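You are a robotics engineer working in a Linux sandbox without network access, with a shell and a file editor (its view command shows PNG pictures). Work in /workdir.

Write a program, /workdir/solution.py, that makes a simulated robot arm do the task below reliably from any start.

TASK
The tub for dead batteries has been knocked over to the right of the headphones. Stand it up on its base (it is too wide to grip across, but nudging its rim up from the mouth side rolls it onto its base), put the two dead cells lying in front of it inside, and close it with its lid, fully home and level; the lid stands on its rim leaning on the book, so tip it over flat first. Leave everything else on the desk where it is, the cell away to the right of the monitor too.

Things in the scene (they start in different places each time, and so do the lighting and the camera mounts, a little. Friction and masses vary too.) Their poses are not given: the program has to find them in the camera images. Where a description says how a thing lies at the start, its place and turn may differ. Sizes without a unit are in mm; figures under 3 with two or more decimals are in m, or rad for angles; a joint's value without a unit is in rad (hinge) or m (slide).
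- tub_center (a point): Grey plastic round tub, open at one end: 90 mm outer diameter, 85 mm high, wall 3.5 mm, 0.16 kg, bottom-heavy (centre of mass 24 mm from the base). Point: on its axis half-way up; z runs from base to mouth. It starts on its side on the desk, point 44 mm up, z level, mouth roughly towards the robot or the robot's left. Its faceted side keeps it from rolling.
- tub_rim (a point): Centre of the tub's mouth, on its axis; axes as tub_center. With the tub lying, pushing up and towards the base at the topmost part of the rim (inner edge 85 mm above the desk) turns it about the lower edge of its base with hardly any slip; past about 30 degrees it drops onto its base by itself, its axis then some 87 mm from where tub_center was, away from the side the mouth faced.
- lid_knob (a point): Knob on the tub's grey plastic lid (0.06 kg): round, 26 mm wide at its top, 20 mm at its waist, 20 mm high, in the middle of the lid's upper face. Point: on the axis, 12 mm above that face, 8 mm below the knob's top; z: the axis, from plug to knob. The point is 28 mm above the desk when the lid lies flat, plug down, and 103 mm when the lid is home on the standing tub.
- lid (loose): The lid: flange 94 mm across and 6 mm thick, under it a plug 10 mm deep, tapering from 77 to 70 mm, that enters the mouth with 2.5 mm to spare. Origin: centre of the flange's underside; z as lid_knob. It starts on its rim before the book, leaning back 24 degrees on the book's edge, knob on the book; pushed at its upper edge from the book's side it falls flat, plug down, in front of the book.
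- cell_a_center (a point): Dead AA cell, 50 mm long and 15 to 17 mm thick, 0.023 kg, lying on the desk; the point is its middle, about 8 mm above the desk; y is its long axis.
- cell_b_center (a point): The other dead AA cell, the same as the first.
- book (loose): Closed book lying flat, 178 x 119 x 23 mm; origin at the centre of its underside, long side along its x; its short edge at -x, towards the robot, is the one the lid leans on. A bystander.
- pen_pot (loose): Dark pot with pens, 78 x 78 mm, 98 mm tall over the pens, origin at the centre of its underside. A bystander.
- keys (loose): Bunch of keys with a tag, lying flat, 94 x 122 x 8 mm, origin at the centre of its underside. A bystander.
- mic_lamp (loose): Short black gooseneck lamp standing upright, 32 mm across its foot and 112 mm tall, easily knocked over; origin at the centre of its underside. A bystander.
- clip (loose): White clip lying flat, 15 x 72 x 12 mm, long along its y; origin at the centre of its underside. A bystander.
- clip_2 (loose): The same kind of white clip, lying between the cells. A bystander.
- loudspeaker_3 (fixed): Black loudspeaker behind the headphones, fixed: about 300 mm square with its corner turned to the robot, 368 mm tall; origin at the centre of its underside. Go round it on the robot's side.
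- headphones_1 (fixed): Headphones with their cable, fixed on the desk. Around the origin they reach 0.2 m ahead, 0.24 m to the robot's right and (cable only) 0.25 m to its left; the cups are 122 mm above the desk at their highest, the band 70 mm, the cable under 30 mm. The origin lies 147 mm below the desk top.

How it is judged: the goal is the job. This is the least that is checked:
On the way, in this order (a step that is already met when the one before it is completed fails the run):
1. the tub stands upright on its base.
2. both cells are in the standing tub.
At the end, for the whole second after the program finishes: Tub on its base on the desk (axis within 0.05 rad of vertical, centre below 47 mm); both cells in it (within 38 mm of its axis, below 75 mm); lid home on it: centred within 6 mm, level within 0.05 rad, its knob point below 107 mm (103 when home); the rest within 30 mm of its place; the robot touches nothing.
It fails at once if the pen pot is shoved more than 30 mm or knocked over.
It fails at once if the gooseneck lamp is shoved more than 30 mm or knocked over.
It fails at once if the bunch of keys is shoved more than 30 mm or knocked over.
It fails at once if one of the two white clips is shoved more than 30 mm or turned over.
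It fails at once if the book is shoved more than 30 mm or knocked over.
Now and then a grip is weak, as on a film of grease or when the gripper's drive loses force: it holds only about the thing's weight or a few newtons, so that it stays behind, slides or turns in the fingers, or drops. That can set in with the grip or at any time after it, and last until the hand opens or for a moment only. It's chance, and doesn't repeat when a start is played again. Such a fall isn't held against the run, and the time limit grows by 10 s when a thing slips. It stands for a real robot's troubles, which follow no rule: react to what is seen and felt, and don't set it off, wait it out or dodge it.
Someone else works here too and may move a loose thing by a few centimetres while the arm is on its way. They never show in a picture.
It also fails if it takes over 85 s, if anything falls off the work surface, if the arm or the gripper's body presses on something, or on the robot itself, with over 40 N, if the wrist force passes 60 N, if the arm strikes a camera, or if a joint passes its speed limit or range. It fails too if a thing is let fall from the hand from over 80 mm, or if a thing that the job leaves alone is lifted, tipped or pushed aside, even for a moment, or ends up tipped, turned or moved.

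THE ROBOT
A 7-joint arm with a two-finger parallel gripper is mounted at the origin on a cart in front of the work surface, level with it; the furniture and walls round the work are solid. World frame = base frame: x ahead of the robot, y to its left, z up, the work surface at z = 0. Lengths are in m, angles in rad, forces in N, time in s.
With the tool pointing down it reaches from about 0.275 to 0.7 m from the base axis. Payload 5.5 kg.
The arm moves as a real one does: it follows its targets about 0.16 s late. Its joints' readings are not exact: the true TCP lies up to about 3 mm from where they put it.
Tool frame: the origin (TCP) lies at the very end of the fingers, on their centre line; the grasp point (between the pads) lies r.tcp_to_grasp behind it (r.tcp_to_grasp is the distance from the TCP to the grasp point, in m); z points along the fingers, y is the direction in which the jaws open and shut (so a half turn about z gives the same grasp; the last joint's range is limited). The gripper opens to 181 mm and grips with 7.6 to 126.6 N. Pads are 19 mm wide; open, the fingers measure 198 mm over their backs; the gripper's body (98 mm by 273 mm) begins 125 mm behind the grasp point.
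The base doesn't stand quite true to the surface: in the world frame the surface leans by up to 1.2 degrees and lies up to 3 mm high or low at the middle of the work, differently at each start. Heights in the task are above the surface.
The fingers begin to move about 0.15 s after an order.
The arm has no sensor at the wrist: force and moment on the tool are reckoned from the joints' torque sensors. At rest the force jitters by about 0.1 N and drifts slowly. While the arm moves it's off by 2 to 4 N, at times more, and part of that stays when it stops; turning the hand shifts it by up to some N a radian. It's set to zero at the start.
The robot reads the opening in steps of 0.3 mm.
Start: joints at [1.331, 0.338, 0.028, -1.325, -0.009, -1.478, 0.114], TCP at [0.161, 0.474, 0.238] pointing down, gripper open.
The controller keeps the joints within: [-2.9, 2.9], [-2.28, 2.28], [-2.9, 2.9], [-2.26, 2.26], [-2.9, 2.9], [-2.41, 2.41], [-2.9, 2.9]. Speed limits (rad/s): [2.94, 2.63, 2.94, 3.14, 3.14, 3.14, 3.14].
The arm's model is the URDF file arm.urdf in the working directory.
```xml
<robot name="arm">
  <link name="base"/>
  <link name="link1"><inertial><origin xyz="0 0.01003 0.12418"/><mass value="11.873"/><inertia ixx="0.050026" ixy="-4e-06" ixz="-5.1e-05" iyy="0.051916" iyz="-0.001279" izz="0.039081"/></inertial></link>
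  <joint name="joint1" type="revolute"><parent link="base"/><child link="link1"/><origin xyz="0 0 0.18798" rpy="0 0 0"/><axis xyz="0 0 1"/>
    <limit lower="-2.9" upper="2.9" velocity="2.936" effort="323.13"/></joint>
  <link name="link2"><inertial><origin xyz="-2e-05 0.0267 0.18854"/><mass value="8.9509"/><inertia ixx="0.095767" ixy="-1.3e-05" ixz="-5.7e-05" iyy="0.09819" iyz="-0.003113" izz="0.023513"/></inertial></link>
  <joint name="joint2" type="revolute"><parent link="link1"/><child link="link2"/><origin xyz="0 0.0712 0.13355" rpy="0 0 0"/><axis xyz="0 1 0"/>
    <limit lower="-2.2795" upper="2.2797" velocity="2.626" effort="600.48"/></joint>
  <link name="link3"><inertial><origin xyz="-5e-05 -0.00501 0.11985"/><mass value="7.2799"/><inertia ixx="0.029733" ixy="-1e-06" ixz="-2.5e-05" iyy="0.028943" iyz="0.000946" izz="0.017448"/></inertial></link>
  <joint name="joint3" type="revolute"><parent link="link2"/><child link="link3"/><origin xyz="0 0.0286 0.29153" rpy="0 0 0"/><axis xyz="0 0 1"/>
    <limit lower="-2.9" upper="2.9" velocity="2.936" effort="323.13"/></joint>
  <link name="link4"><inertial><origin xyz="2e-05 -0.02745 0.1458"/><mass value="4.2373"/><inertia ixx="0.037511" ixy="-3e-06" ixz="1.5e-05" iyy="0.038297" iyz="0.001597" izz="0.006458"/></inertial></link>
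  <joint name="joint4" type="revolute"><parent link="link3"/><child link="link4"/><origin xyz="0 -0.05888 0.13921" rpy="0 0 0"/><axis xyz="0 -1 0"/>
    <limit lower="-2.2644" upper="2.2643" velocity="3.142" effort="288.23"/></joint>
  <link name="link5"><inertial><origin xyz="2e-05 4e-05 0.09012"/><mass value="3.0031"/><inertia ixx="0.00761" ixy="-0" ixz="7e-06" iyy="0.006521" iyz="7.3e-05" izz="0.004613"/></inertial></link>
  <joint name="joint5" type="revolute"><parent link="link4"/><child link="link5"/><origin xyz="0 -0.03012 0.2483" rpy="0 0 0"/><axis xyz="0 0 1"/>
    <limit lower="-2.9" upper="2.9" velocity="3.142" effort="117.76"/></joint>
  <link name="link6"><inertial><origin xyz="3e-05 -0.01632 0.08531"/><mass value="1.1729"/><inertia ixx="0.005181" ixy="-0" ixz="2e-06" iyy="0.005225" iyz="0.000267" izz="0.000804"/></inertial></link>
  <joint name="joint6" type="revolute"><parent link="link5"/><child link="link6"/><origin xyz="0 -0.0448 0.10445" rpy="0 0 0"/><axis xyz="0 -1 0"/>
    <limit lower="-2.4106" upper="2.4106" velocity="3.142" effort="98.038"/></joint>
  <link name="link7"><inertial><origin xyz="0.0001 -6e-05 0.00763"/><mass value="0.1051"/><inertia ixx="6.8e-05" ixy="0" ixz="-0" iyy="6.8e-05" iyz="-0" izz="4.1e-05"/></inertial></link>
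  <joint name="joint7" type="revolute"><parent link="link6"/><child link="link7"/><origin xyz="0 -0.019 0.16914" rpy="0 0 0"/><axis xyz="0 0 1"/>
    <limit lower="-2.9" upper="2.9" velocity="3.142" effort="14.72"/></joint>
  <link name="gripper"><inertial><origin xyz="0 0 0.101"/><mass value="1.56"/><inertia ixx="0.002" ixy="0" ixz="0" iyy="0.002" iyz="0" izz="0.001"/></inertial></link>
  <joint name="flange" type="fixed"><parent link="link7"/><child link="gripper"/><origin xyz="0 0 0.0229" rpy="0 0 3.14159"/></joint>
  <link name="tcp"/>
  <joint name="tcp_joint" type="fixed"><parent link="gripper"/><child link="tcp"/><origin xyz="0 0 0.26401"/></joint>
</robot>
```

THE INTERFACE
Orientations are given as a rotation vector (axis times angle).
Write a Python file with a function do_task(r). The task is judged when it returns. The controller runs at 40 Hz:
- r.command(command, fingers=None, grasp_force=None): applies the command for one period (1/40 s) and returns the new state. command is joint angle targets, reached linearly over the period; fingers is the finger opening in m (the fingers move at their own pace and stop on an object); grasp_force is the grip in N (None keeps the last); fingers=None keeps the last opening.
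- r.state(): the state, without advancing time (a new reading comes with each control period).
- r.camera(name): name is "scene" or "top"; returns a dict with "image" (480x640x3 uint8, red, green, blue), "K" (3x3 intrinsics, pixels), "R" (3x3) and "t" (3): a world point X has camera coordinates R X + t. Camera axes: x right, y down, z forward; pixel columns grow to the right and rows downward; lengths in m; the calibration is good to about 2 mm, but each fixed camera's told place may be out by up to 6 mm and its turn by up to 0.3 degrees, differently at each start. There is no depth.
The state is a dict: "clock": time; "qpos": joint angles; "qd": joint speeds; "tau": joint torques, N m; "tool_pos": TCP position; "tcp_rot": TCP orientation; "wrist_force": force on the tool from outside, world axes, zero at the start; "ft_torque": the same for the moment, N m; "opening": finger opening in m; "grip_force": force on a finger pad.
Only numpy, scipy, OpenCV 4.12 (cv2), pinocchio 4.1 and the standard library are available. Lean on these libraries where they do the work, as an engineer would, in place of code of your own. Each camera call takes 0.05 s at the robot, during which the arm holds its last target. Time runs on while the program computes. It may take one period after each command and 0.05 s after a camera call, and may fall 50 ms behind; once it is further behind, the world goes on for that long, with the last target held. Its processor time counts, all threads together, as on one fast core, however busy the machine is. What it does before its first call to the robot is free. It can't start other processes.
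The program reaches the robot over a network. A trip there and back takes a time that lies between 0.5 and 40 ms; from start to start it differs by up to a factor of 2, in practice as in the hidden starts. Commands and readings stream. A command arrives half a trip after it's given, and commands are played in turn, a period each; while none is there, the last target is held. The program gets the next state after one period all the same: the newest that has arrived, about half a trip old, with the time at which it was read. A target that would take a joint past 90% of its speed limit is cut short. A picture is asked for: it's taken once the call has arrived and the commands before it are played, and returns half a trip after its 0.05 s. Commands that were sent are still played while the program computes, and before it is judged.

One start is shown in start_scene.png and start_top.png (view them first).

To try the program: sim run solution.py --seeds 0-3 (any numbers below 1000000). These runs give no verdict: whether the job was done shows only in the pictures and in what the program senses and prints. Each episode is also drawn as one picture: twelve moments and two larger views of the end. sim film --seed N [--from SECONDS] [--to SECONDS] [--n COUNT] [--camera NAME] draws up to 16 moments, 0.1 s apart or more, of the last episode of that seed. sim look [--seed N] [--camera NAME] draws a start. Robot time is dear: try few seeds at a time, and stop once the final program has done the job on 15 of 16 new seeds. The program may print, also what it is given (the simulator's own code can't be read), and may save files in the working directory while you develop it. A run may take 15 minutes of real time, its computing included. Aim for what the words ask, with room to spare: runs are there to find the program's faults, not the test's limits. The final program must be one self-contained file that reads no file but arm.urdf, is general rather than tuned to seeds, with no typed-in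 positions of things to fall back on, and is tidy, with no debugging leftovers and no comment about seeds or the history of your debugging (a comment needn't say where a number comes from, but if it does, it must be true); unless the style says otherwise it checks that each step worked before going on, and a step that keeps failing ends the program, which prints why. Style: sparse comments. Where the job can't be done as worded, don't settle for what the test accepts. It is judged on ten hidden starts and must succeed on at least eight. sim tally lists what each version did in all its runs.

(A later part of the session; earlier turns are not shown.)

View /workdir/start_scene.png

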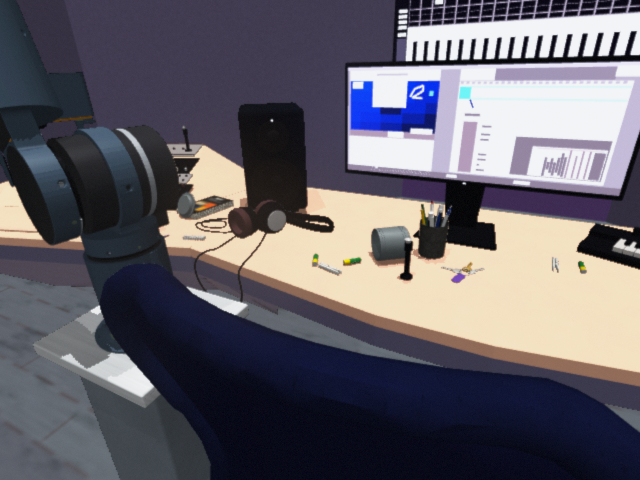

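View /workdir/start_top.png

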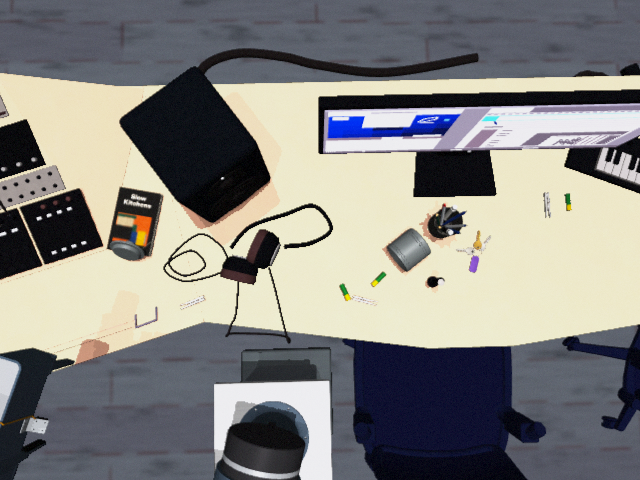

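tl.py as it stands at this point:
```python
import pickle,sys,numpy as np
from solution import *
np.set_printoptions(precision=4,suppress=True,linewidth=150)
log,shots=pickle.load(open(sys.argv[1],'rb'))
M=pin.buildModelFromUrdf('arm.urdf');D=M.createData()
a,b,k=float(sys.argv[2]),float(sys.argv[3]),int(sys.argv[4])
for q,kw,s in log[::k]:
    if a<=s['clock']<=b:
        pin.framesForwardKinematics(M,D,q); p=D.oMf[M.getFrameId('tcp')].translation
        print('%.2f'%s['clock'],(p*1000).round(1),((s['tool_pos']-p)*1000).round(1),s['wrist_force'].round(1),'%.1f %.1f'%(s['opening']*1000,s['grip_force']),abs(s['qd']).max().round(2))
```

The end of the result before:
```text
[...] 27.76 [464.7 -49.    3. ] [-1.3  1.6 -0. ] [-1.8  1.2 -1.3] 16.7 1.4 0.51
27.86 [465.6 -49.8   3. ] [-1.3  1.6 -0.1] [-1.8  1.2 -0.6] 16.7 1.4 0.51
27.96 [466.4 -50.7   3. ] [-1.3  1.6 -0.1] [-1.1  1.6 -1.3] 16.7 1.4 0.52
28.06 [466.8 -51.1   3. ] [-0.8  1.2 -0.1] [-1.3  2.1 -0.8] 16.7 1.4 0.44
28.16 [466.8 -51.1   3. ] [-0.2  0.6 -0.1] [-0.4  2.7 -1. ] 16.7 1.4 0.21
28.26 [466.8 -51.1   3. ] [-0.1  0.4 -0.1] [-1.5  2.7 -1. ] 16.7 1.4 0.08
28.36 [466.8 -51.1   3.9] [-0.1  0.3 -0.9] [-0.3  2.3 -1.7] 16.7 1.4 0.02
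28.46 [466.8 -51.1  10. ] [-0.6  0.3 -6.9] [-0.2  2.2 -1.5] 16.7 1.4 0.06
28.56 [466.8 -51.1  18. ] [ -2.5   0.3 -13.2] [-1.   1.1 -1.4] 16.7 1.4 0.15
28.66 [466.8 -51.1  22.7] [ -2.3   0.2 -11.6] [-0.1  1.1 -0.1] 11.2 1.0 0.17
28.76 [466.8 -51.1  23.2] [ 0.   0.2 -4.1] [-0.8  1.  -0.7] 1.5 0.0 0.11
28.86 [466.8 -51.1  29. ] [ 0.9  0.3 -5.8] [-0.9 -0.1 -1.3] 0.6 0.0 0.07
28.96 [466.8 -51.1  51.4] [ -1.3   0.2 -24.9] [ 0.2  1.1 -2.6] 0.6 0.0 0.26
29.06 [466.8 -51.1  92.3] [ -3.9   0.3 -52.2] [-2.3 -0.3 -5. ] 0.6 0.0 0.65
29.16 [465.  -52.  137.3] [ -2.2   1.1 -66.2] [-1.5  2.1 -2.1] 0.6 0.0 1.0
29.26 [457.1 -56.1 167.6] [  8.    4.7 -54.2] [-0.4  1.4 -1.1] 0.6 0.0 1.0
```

```bash
cd /workdir && f=d/r_24427117.pkl; python3 tl.py $f 57.5 62 8; python3 tl.py $f 32 35 8
```

View /workdir/pics/film_58_302.png

```text
57.52 [418.8 383.5  37.1] [-0.   0.3  3.4] [ 0.6 -0.7  2.7] 55.9 0.0 0.05
57.72 [418.8 383.5  33.2] [-0.1  0.2  2.8] [0.5 1.2 1.3] 55.9 0.0 0.05
57.92 [418.8 383.5  31.1] [-0.2  0.1  1.5] [-0.1  1.1  0.5] 55.9 0.0 0.03
58.12 [418.8 383.5  29.1] [-0.1  0.2  1.5] [-0.3  1.1  0.8] 55.9 0.0 0.02
58.32 [418.8 383.5  27.1] [-0.1  0.2  1.5] [-0.1  0.7  1.4] 55.9 0.0 0.02
58.52 [418.8 383.5  25.1] [-0.1  0.2  1.4] [-0.4 -0.2  1.4] 55.9 0.0 0.02
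58.72 [418.8 383.5  24.5] [-0.2  0.1  0.3] [-0.  -1.1  1.3] 55.9 0.0 0.01
58.92 [418.8 383.5  24.5] [-0.2  0.2 -0. ] [ 0.3 -1.2  1.2] 47.1 0.0 0.0
59.12 [418.8 383.5  24.5] [-0.1  0.2 -0. ] [ 0.2 -1.4  0.6] 25.2 12.0 0.0
59.32 [418.8 383.5  24.5] [-0.1  0.2 -0. ] [ 0.1 -1.5  1. ] 34.0 0.0 0.0
59.52 [418.8 383.5  24.5] [-0.1  0.2 -0. ] [ 0.3 -1.5  1. ] 45.9 0.0 0.0
59.72 [418.8 383.5  24.5] [-0.1  0.2 -0. ] [ 0.2 -1.6  1.1] 45.9 0.0 0.17
59.92 [418.8 383.5  24.5] [-0.1  0.2 -0. ] [-1.5 -0.5  0.4] 45.9 0.0 1.16
60.12 [418.8 383.5  24.5] [-0.1  0.2 -0. ] [-1.1  0.7 -1.5] 45.9 0.0 1.71
60.32 [418.8 383.5  24.5] [-0.1  0.2 -0. ] [-0.1  1.   1.2] 45.9 0.0 1.79
60.52 [418.8 383.5  24.5] [-0.1  0.2 -0. ] [ 0.6 -1.4  1.4] 45.9 0.0 1.77
60.72 [418.8 383.5  24.5] [-0.1  0.2 -0. ] [-2.3 -0.2  1.1] 45.9 0.0 1.04
60.92 [418.8 383.5  24.5] [-0.1  0.2 -0. ] [-0.9 -0.3  0.2] 45.9 0.0 0.2
61.12 [418.8 383.5  24.5] [-0.1  0.2 -0. ] [-1.4  0.6  0.2] 45.9 0.0 0.02
61.32 [418.8 383.5  24.5] [-0.1  0.2 -0. ] [-1.1  0.5  0.3] 32.5 0.0 0.01
61.52 [418.8 383.5  26.3] [-0.1  0.2 -1.9] [-0.9  0.7  0.3] 25.2 8.9 0.0
61.72 [418.8 383.5  41.5] [ -3.1  -3.  -16.3] [-0.9  0.8 -1.5] 25.5 4.2 0.18
61.92 [418.8 383.5  49.5] [-1.4 -1.2 -7.3] [-1.4 -0.1  0.4] 3.3 0.0 0.12
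32.17 [467.7 -48.1  89.5] [-4.2 -3.3 50.6] [ 0.2 -0.9  1.6] 34.0 0.0 0.74
32.38 [467.7 -48.1  47.1] [-1.3 -1.3 32. ] [-2.5  0.8 -1.5] 34.0 0.0 0.65
32.58 [467.7 -48.1  43.9] [-2.6 -1.3  4.6] [-1.6 -0.3 -0.4] 34.0 0.0 0.16
32.83 [467.7 -48.1  39.5] [1.  0.  6.3] [-2.7  0.1  1.7] 34.0 0.0 0.05
33.03 [467.7 -48.1  25.5] [ 0.9  0.4 11. ] [-0.3  0.3  2.2] 34.0 0.0 0.16
33.23 [467.7 -48.1  16.2] [-0.6  0.4  6. ] [-0.9 -1.6  0.5] 34.0 0.0 0.13
33.43 [467.7 -48.1   9.2] [-0.1  0.4  5.1] [-1.5 -0.7  0.3] 34.0 0.0 0.1
33.63 [467.7 -48.1   5. ] [0.  0.4 2.8] [-0.9 -1.2 -0.3] 34.0 0.0 0.06
33.83 [467.7 -48.1   3.5] [-0.   0.4  1.2] [-2.4 -0.8 -0.3] 34.0 0.0 0.03
34.03 [467.7 -48.1   2.9] [0.1 0.4 0.4] [-2.5 -0.8  0.2] 34.0 0.0 0.01
34.23 [467.7 -48.1   2.9] [0.1 0.4 0. ] [-2.4 -1.  -0.1] 25.2 0.0 0.0
34.43 [467.7 -48.1   4.7] [ 0.1  0.4 -1.8] [-2.6 -1.   0.2] 16.4 19.5 0.0
34.63 [467.7 -48.1  19.6] [ -4.8   0.4 -15.4] [-1.5  0.5 -0.7] 16.4 19.5 0.19
34.83 [467.7 -48.1  23.4] [-1.6  0.4 -4.3] [-3.3  0.4  0.1] 16.4 19.5 0.09
```

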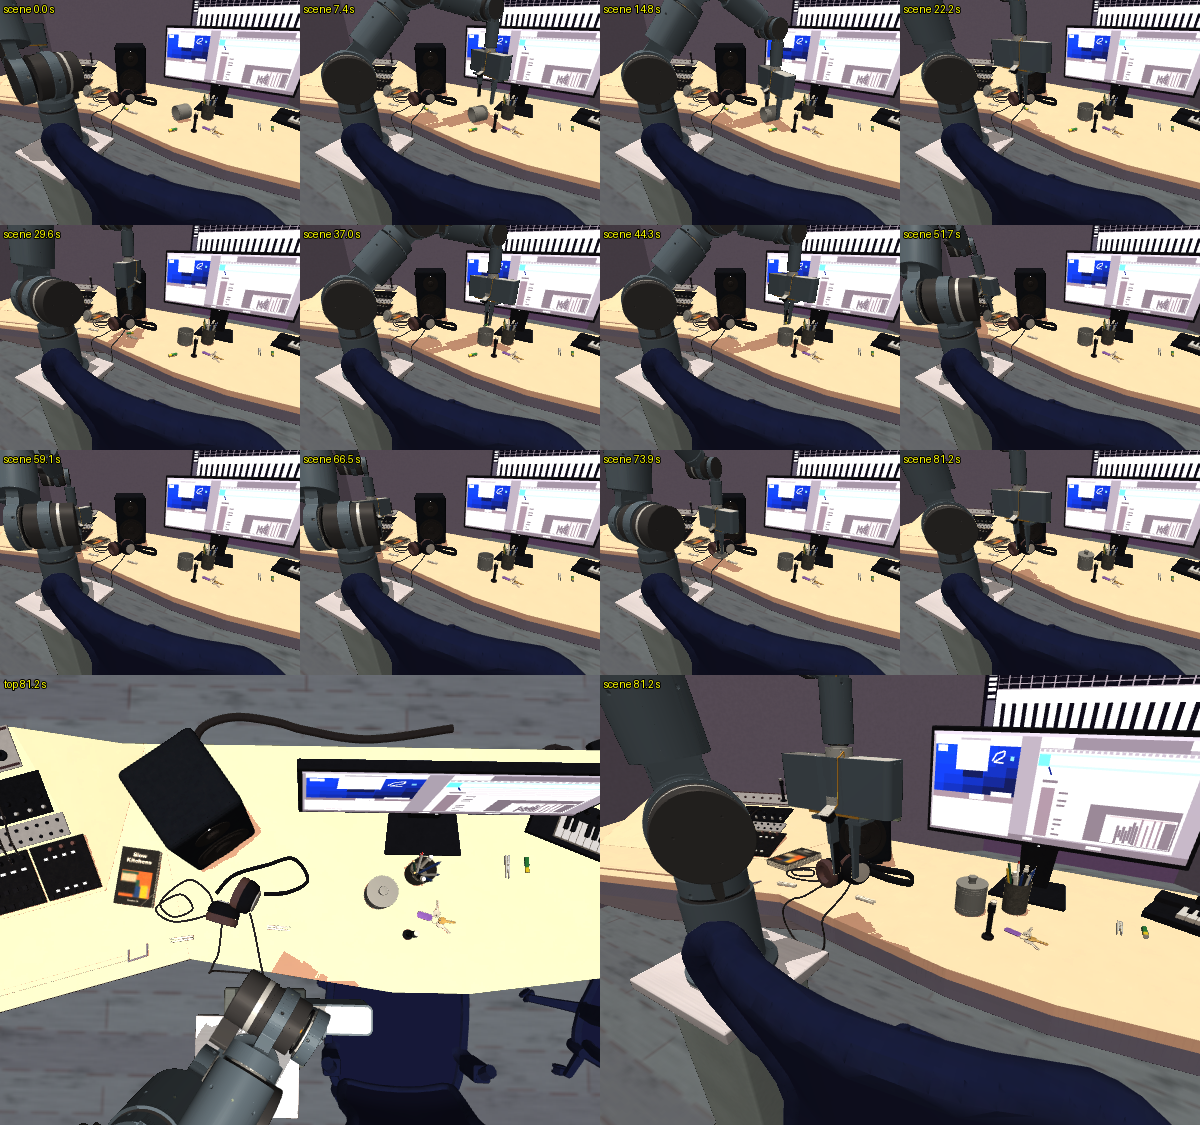

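```bash
cd /workdir && cp solution.py v20.py; sim run solution.py --seeds 400-403 | cut -c1-220; sim tally | tail -1
```

```text
seed 400: ran (59.47 s, 0.28 s of it while the program computed)
  peaks (forces smoothed over 0.04 s; joint_speed as a share of its limit): {'wrist_N': 14.67, 'joint_speed': 0.6}
  printed:
      4.7 s  no room for the tub to land: shifting it first
     18.1 s  the tub stands
     37.2 s  both cells are in the tub
     37.2 s  the lid is leaning on the book
     42.0 s  the lid is on the desk
     58.0 s  the lid is home
seed 401: ran (62.83 s, 0.42 s of it while the program computed)
  peaks (forces smoothed over 0.04 s; joint_speed as a share of its limit): {'wrist_N': 14.76, 'joint_speed': 0.61}; upsets: ['tub was moved 19 mm at 4.2 s']
  printed:
      5.0 s  no room for the tub to land: shifting it first
      7.7 s  something has been moved: looking again
      9.0 s  no room for the tub to land: shifting it first
     21.8 s  the tub stands
     40.5 s  both cells are in the tub
     40.5 s  the lid is leaning on the book
     45.6 s  the lid is on the desk
     61.3 s  the lid is home
seed 402: ran (15.01 s, 0.12 s of it while the program computed)
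  peaks (forces smoothed over 0.04 s; joint_speed as a share of its limit): {'wrist_N': 3.67, 'joint_speed': 0.6}; upsets: ['tub was moved 20 mm at 3.6 s']
  printed:
      7.0 s  something has been moved: looking again
     13.5 s  the tub stands
    Stopped: there is no room for the fingers beside the cell.
seed 403: ran (62.14 s, 0.16 s of it while the program computed)
  peaks (forces smoothed over 0.04 s; joint_speed as a share of its limit): {'wrist_N': 12.38, 'joint_speed': 0.61}; upsets: ['tub was moved 28 mm at 4.0 s']
  printed:
      4.8 s  no room for the tub to land: shifting it first
      7.5 s  something has been moved: looking again
      8.8 s  no room for the tub to land: shifting it first
     21.6 s  the tub stands
     40.0 s  both cells are in the tub
     40.0 s  the lid is leaning on the book
     45.3 s  the lid is on the desk
     60.7 s  the lid is home
seed 400 drawn, picture: /workdir/pics/film_62_400.png
seed 401 drawn, picture: /workdir/pics/film_62_401.png
seed 402 drawn, picture: /workdir/pics/film_62_402.png
seed 403 drawn, picture: /workdir/pics/film_62_403.png
4 run
version 21, solution.py as it stands: 4 runs, on seeds 400-403; peak wrist force 15 N, highest fall 14 mm, largest shift of a thing to be left alone 2 mm
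```

View /workdir/pics/film_62_402.png

```bash
cd /workdir && cat > df.py <<'E'
import subprocess,sys,cv2,numpy as np
out=[]
for a in sys.argv[1:]:
    s,T=a.split(':')
    f=subprocess.run(f'sim film --seed {s} --from 0 --to {T} --n 2 --camera top',shell=True,capture_output=True,text=True).stdout.split()[-1]
    im=cv2.imread(f); A,B=im[150:330,60:560],im[150:330,660:1160]
    D=np.clip(cv2.absdiff(A,B).astype(int)*4,0,255).astype('u1')
    out.append(cv2.resize(np.hstack([A,D]),None,fx=1.9,fy=1.9,interpolation=cv2.INTER_CUBIC))
cv2.imwrite('z0.png',np.vstack(out))
E
python3 df.py 400:59.4 401:62.8 402:15 403:62.1
```

View /workdir/z0.png

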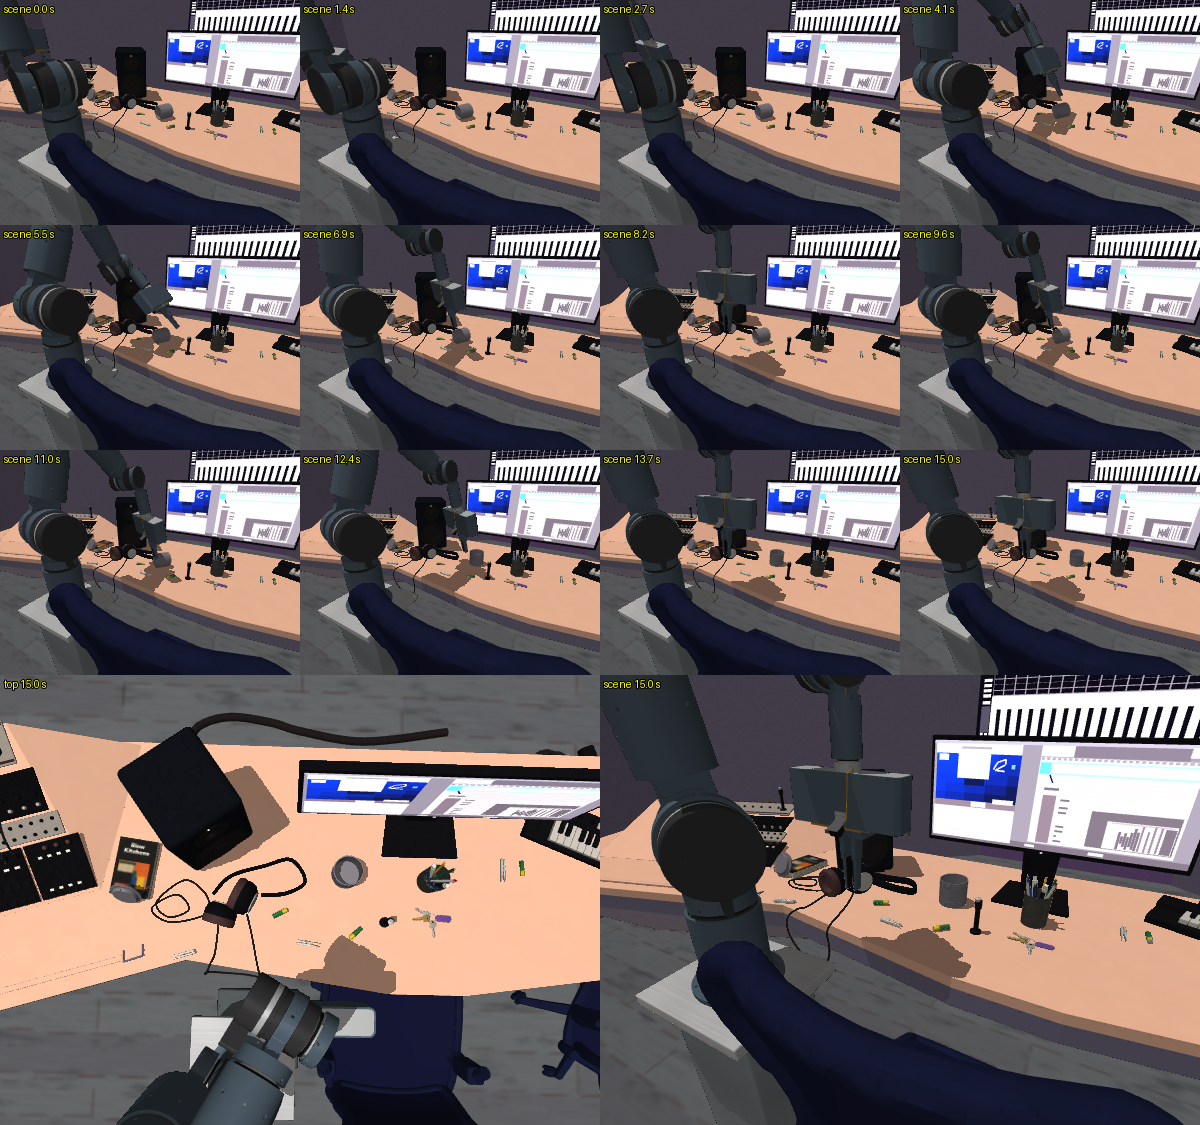

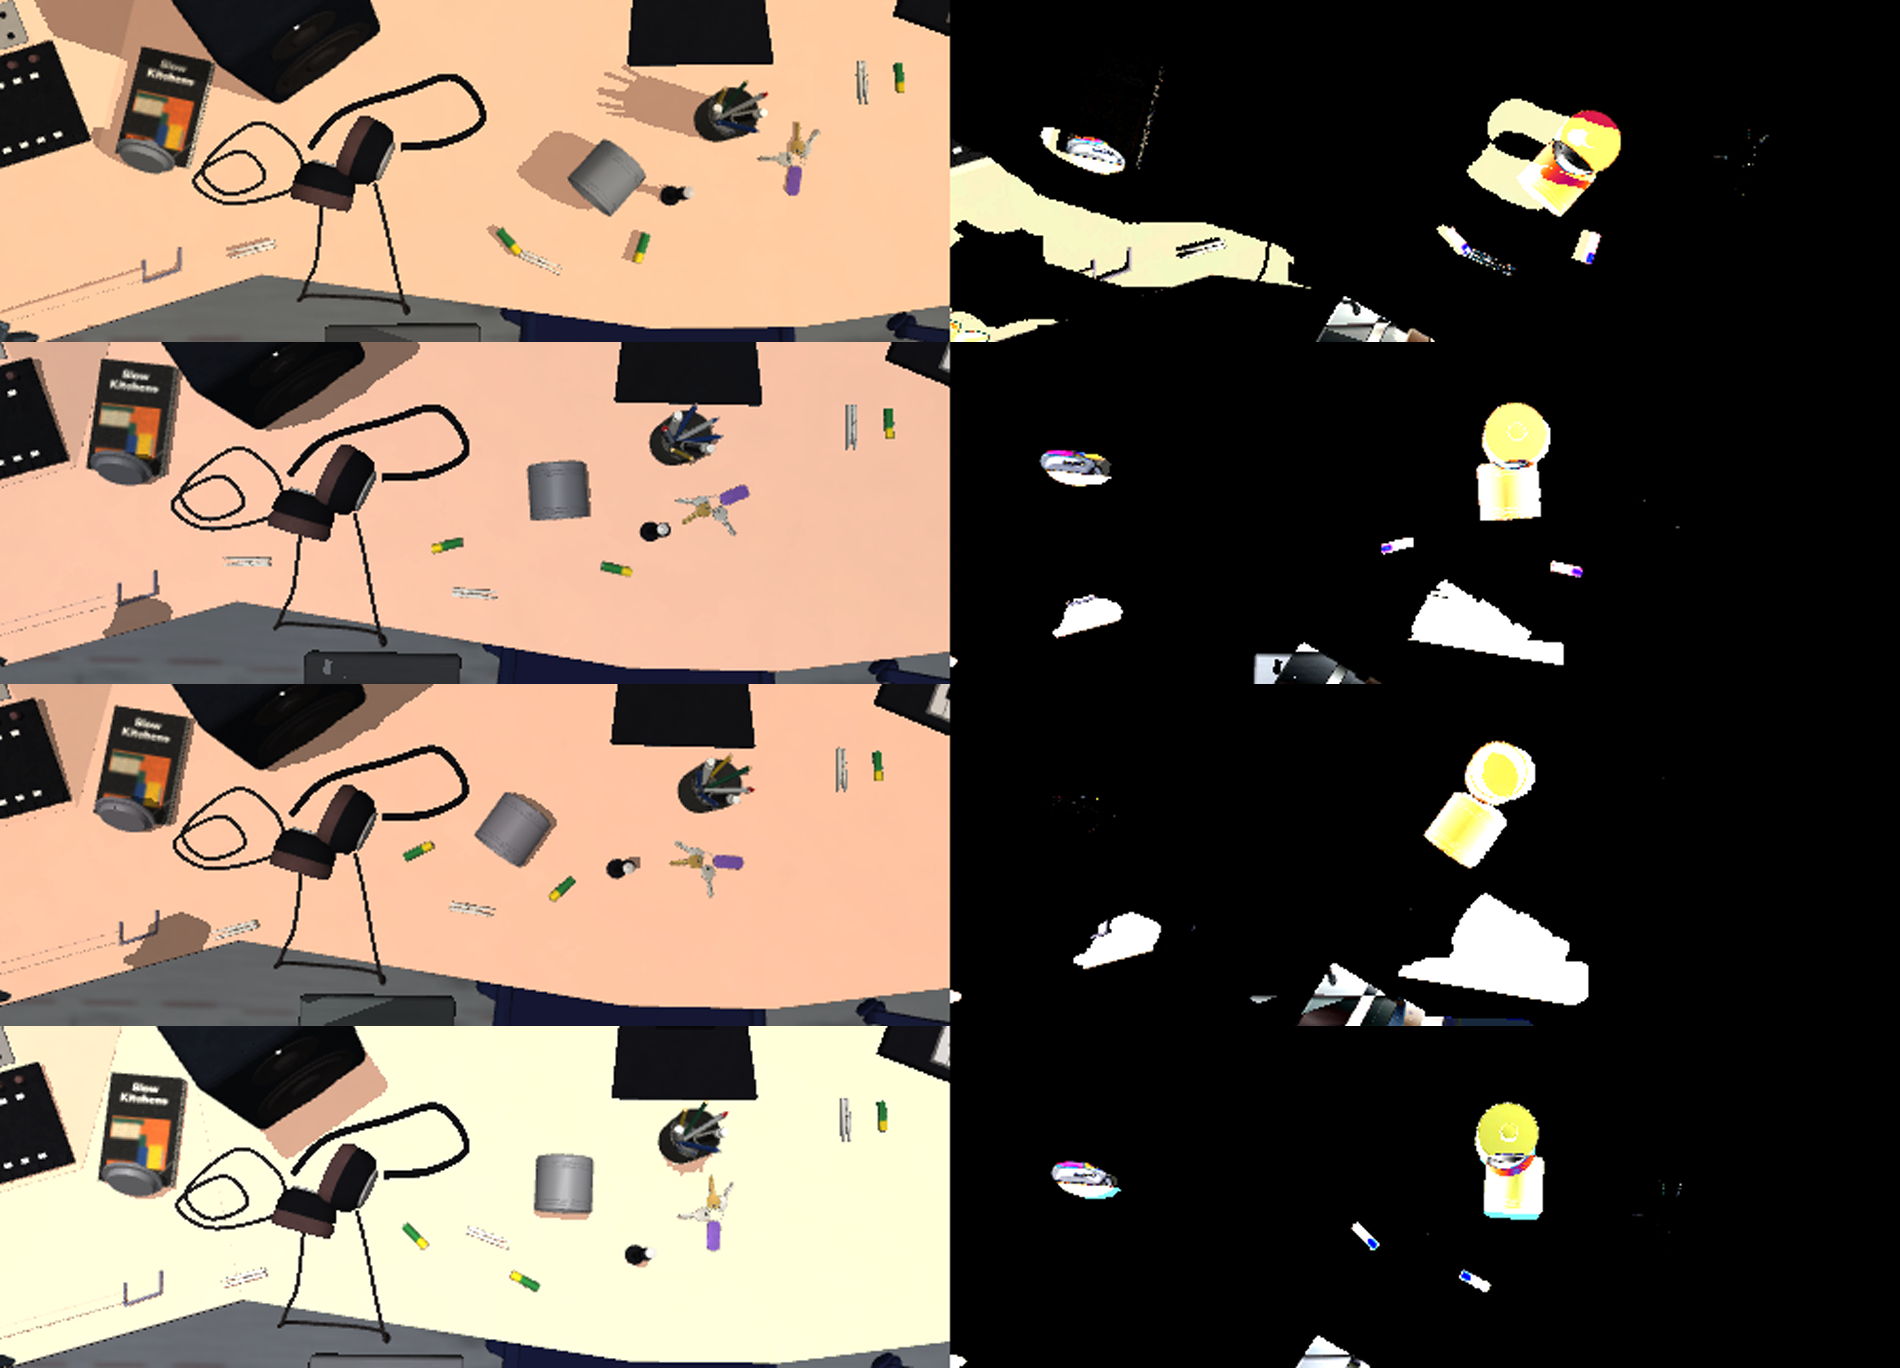

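```bash
cd /workdir && cat solution.py wrap.txt > dev.py; sim run dev.py --seeds 402 | tail -5; sim look --seed 400 --camera top; cat off.py; sed -n 1,60p t3.py
```

```text
       desk [ 0.4187 -0.3329] 2.0 was 1.6
    Stopped: there is no room for the fingers beside the cell.
    d/r_24546976.pkl
seed 402 drawn, picture: /workdir/pics/film_63_402.png
1 run
picture: /workdir/pics/look_70.png
import pickle,glob,time,cv2,numpy as np
from solution import *
np.set_printoptions(precision=4,suppress=True,linewidth=150)
def draw(v,shape,R,o,half=30,S=4):
    c=v.project(o).round().astype(int)-half
    im=cv2.resize(np.clip(v.rgb[c[1]:c[1]+2*half,c[0]:c[0]+2*half,::-1],0,255).astype('u1'),(240,240),interpolation=cv2.INTER_CUBIC); S=120/half
    b,n=outline(shape,R,o,v)
    for p in (v.project(b@R.T+o)-c+.5)*S: cv2.circle(im,tuple(p.astype(int)),1,(0,0,255),-1)
    return im
if __name__=='__main__':
  ims=[];maps=[]
  for f in sorted(glob.glob('d/g_*.pkl')):
    o=pickle.load(open(f,'rb')); t0=time.time()
    top,scene=[View(Camera(None,n),o[n]) for n in('top','scene')]; d=Desk(); t1=time.time()
    tub=find_tub(top,scene,d,None); t2=time.time()
    cells=find_cells(top,d,tub); t3=time.time()
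    lid=find_leaning_lid(top,d); t4=time.time()
    print(tub,len(cells),lid,find_flat_lid(top,d,tub),np.diff([t0,t1,t2,t3,t4]))
    pl=lying(np.r_[tub.centre,tub.mouth or 0])
    cl=Clutter(top,0,footprint(top,TUB,*pl,0,.008))
    m=np.clip(top.on_plane(top.rgb,0),0,255).astype('u1')[...,::-1].copy(); m[cl.things]=(255,100,0); m[cl.tall]=(0,0,0)
    px=lambda p:tuple((((p[:2]-GRID[0,0])/MAP_STEP)[::-1]).astype(int))
    mg=landing_margin(cl,tub.centre[None,:2],tub.mouth)[0]
    cv2.circle(m,px(tub.centre-.087*heading(tub.mouth)),22,(0,0,255),1)
    if mg<.012:
        c,a=roomier_place(cl,tub); print("   shift",c-tub.centre[:2],a-tub.mouth,tub_grasp(cl,tub)); cv2.circle(m,px(c),22,(0,160,0),1);cv2.circle(m,px(c-.087*heading(a)[:2]),22,(0,160,0),2)
    for c in cells: cv2.line(m,px(c.centre-.025*heading(c.axis)),px(c.centre+.025*heading(c.axis)),(0,0,255),1)
    l=lid[0]-.065*heading(lid[1]); t0=time.time(); rt=low_route(Clutter(top,0,footprint(top,TUB,*pl,0,.008)|footprint(top,LID,*leaning(np.r_[lid[0],lid[1]]),0,.008)),l,tub.centre); print('   route',rt is not None,time.time()-t0,[cell_grasp(Clutter(top,.006,footprint(top,CELL,*lying(np.r_[c.centre,c.axis]),.006,.004)),c)[2:] for c in cells],[triangulate(c,top,scene) is not None for c in cells])
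    if rt is not None:
        for p in rt: cv2.circle(m,px(p),1,(0,0,255),-1)
    maps.append(m[::-1,::-1][:,50:])
    print('   margin',mg)
    ims.append(np.hstack([draw(top,TUB,*pl),draw(scene,TUB,*pl),draw(top,LID,*leaning(np.r_[lid[0],lid[1]]))]))
  cv2.imwrite('z0.png',np.vstack([np.hstack(ims[i:i+2]) for i in range(0,14,2)]))
  maps+=[maps[0]*0]*2
  cv2.imwrite('z1.png',np.vstack([np.hstack(maps[i:i+3]) for i in range(0,15,3)]))
from off import *
for f in sorted(glob.glob('d/r_22[2-9]*.pkl')):
  log,shots=pickle.load(open(f,'rb')); cams={n:Camera(None,n) for n in('top','scene')}
  for k in(0,2,3,4):
    n,s,c=shots[k]
    if s['opening']<.003 and s['clock']<6.5: cams[n].calibrate(View(cams[n],c),s)
  out=[]
  for i in [0]+list(range(4,len(shots)-1)):
    if shots[i][0]=='top' and shots[i+1][0]=='scene' and shots[i+1][1]['clock']-shots[i][1]['clock']<.3:
      top,scene=[View(cams[n],c) for n,s,c in shots[i:i+2]]; d=Desk()
      try: tub=find_tub(top,scene,d,None)
      except Failure: out.append('NOTUB'); continue
      l=find_fallen_lid(top,scene,d,tub); ll=find_leaning_lid(top,d)
      out.append('%s%d%s%s'%('S' if tub.standing else 'L',len(find_cells(top,d,tub)),'' if l is None else ('P' if l[3] else 'F'),'' if ll is None else 'b'))
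  print(f,*out)
```

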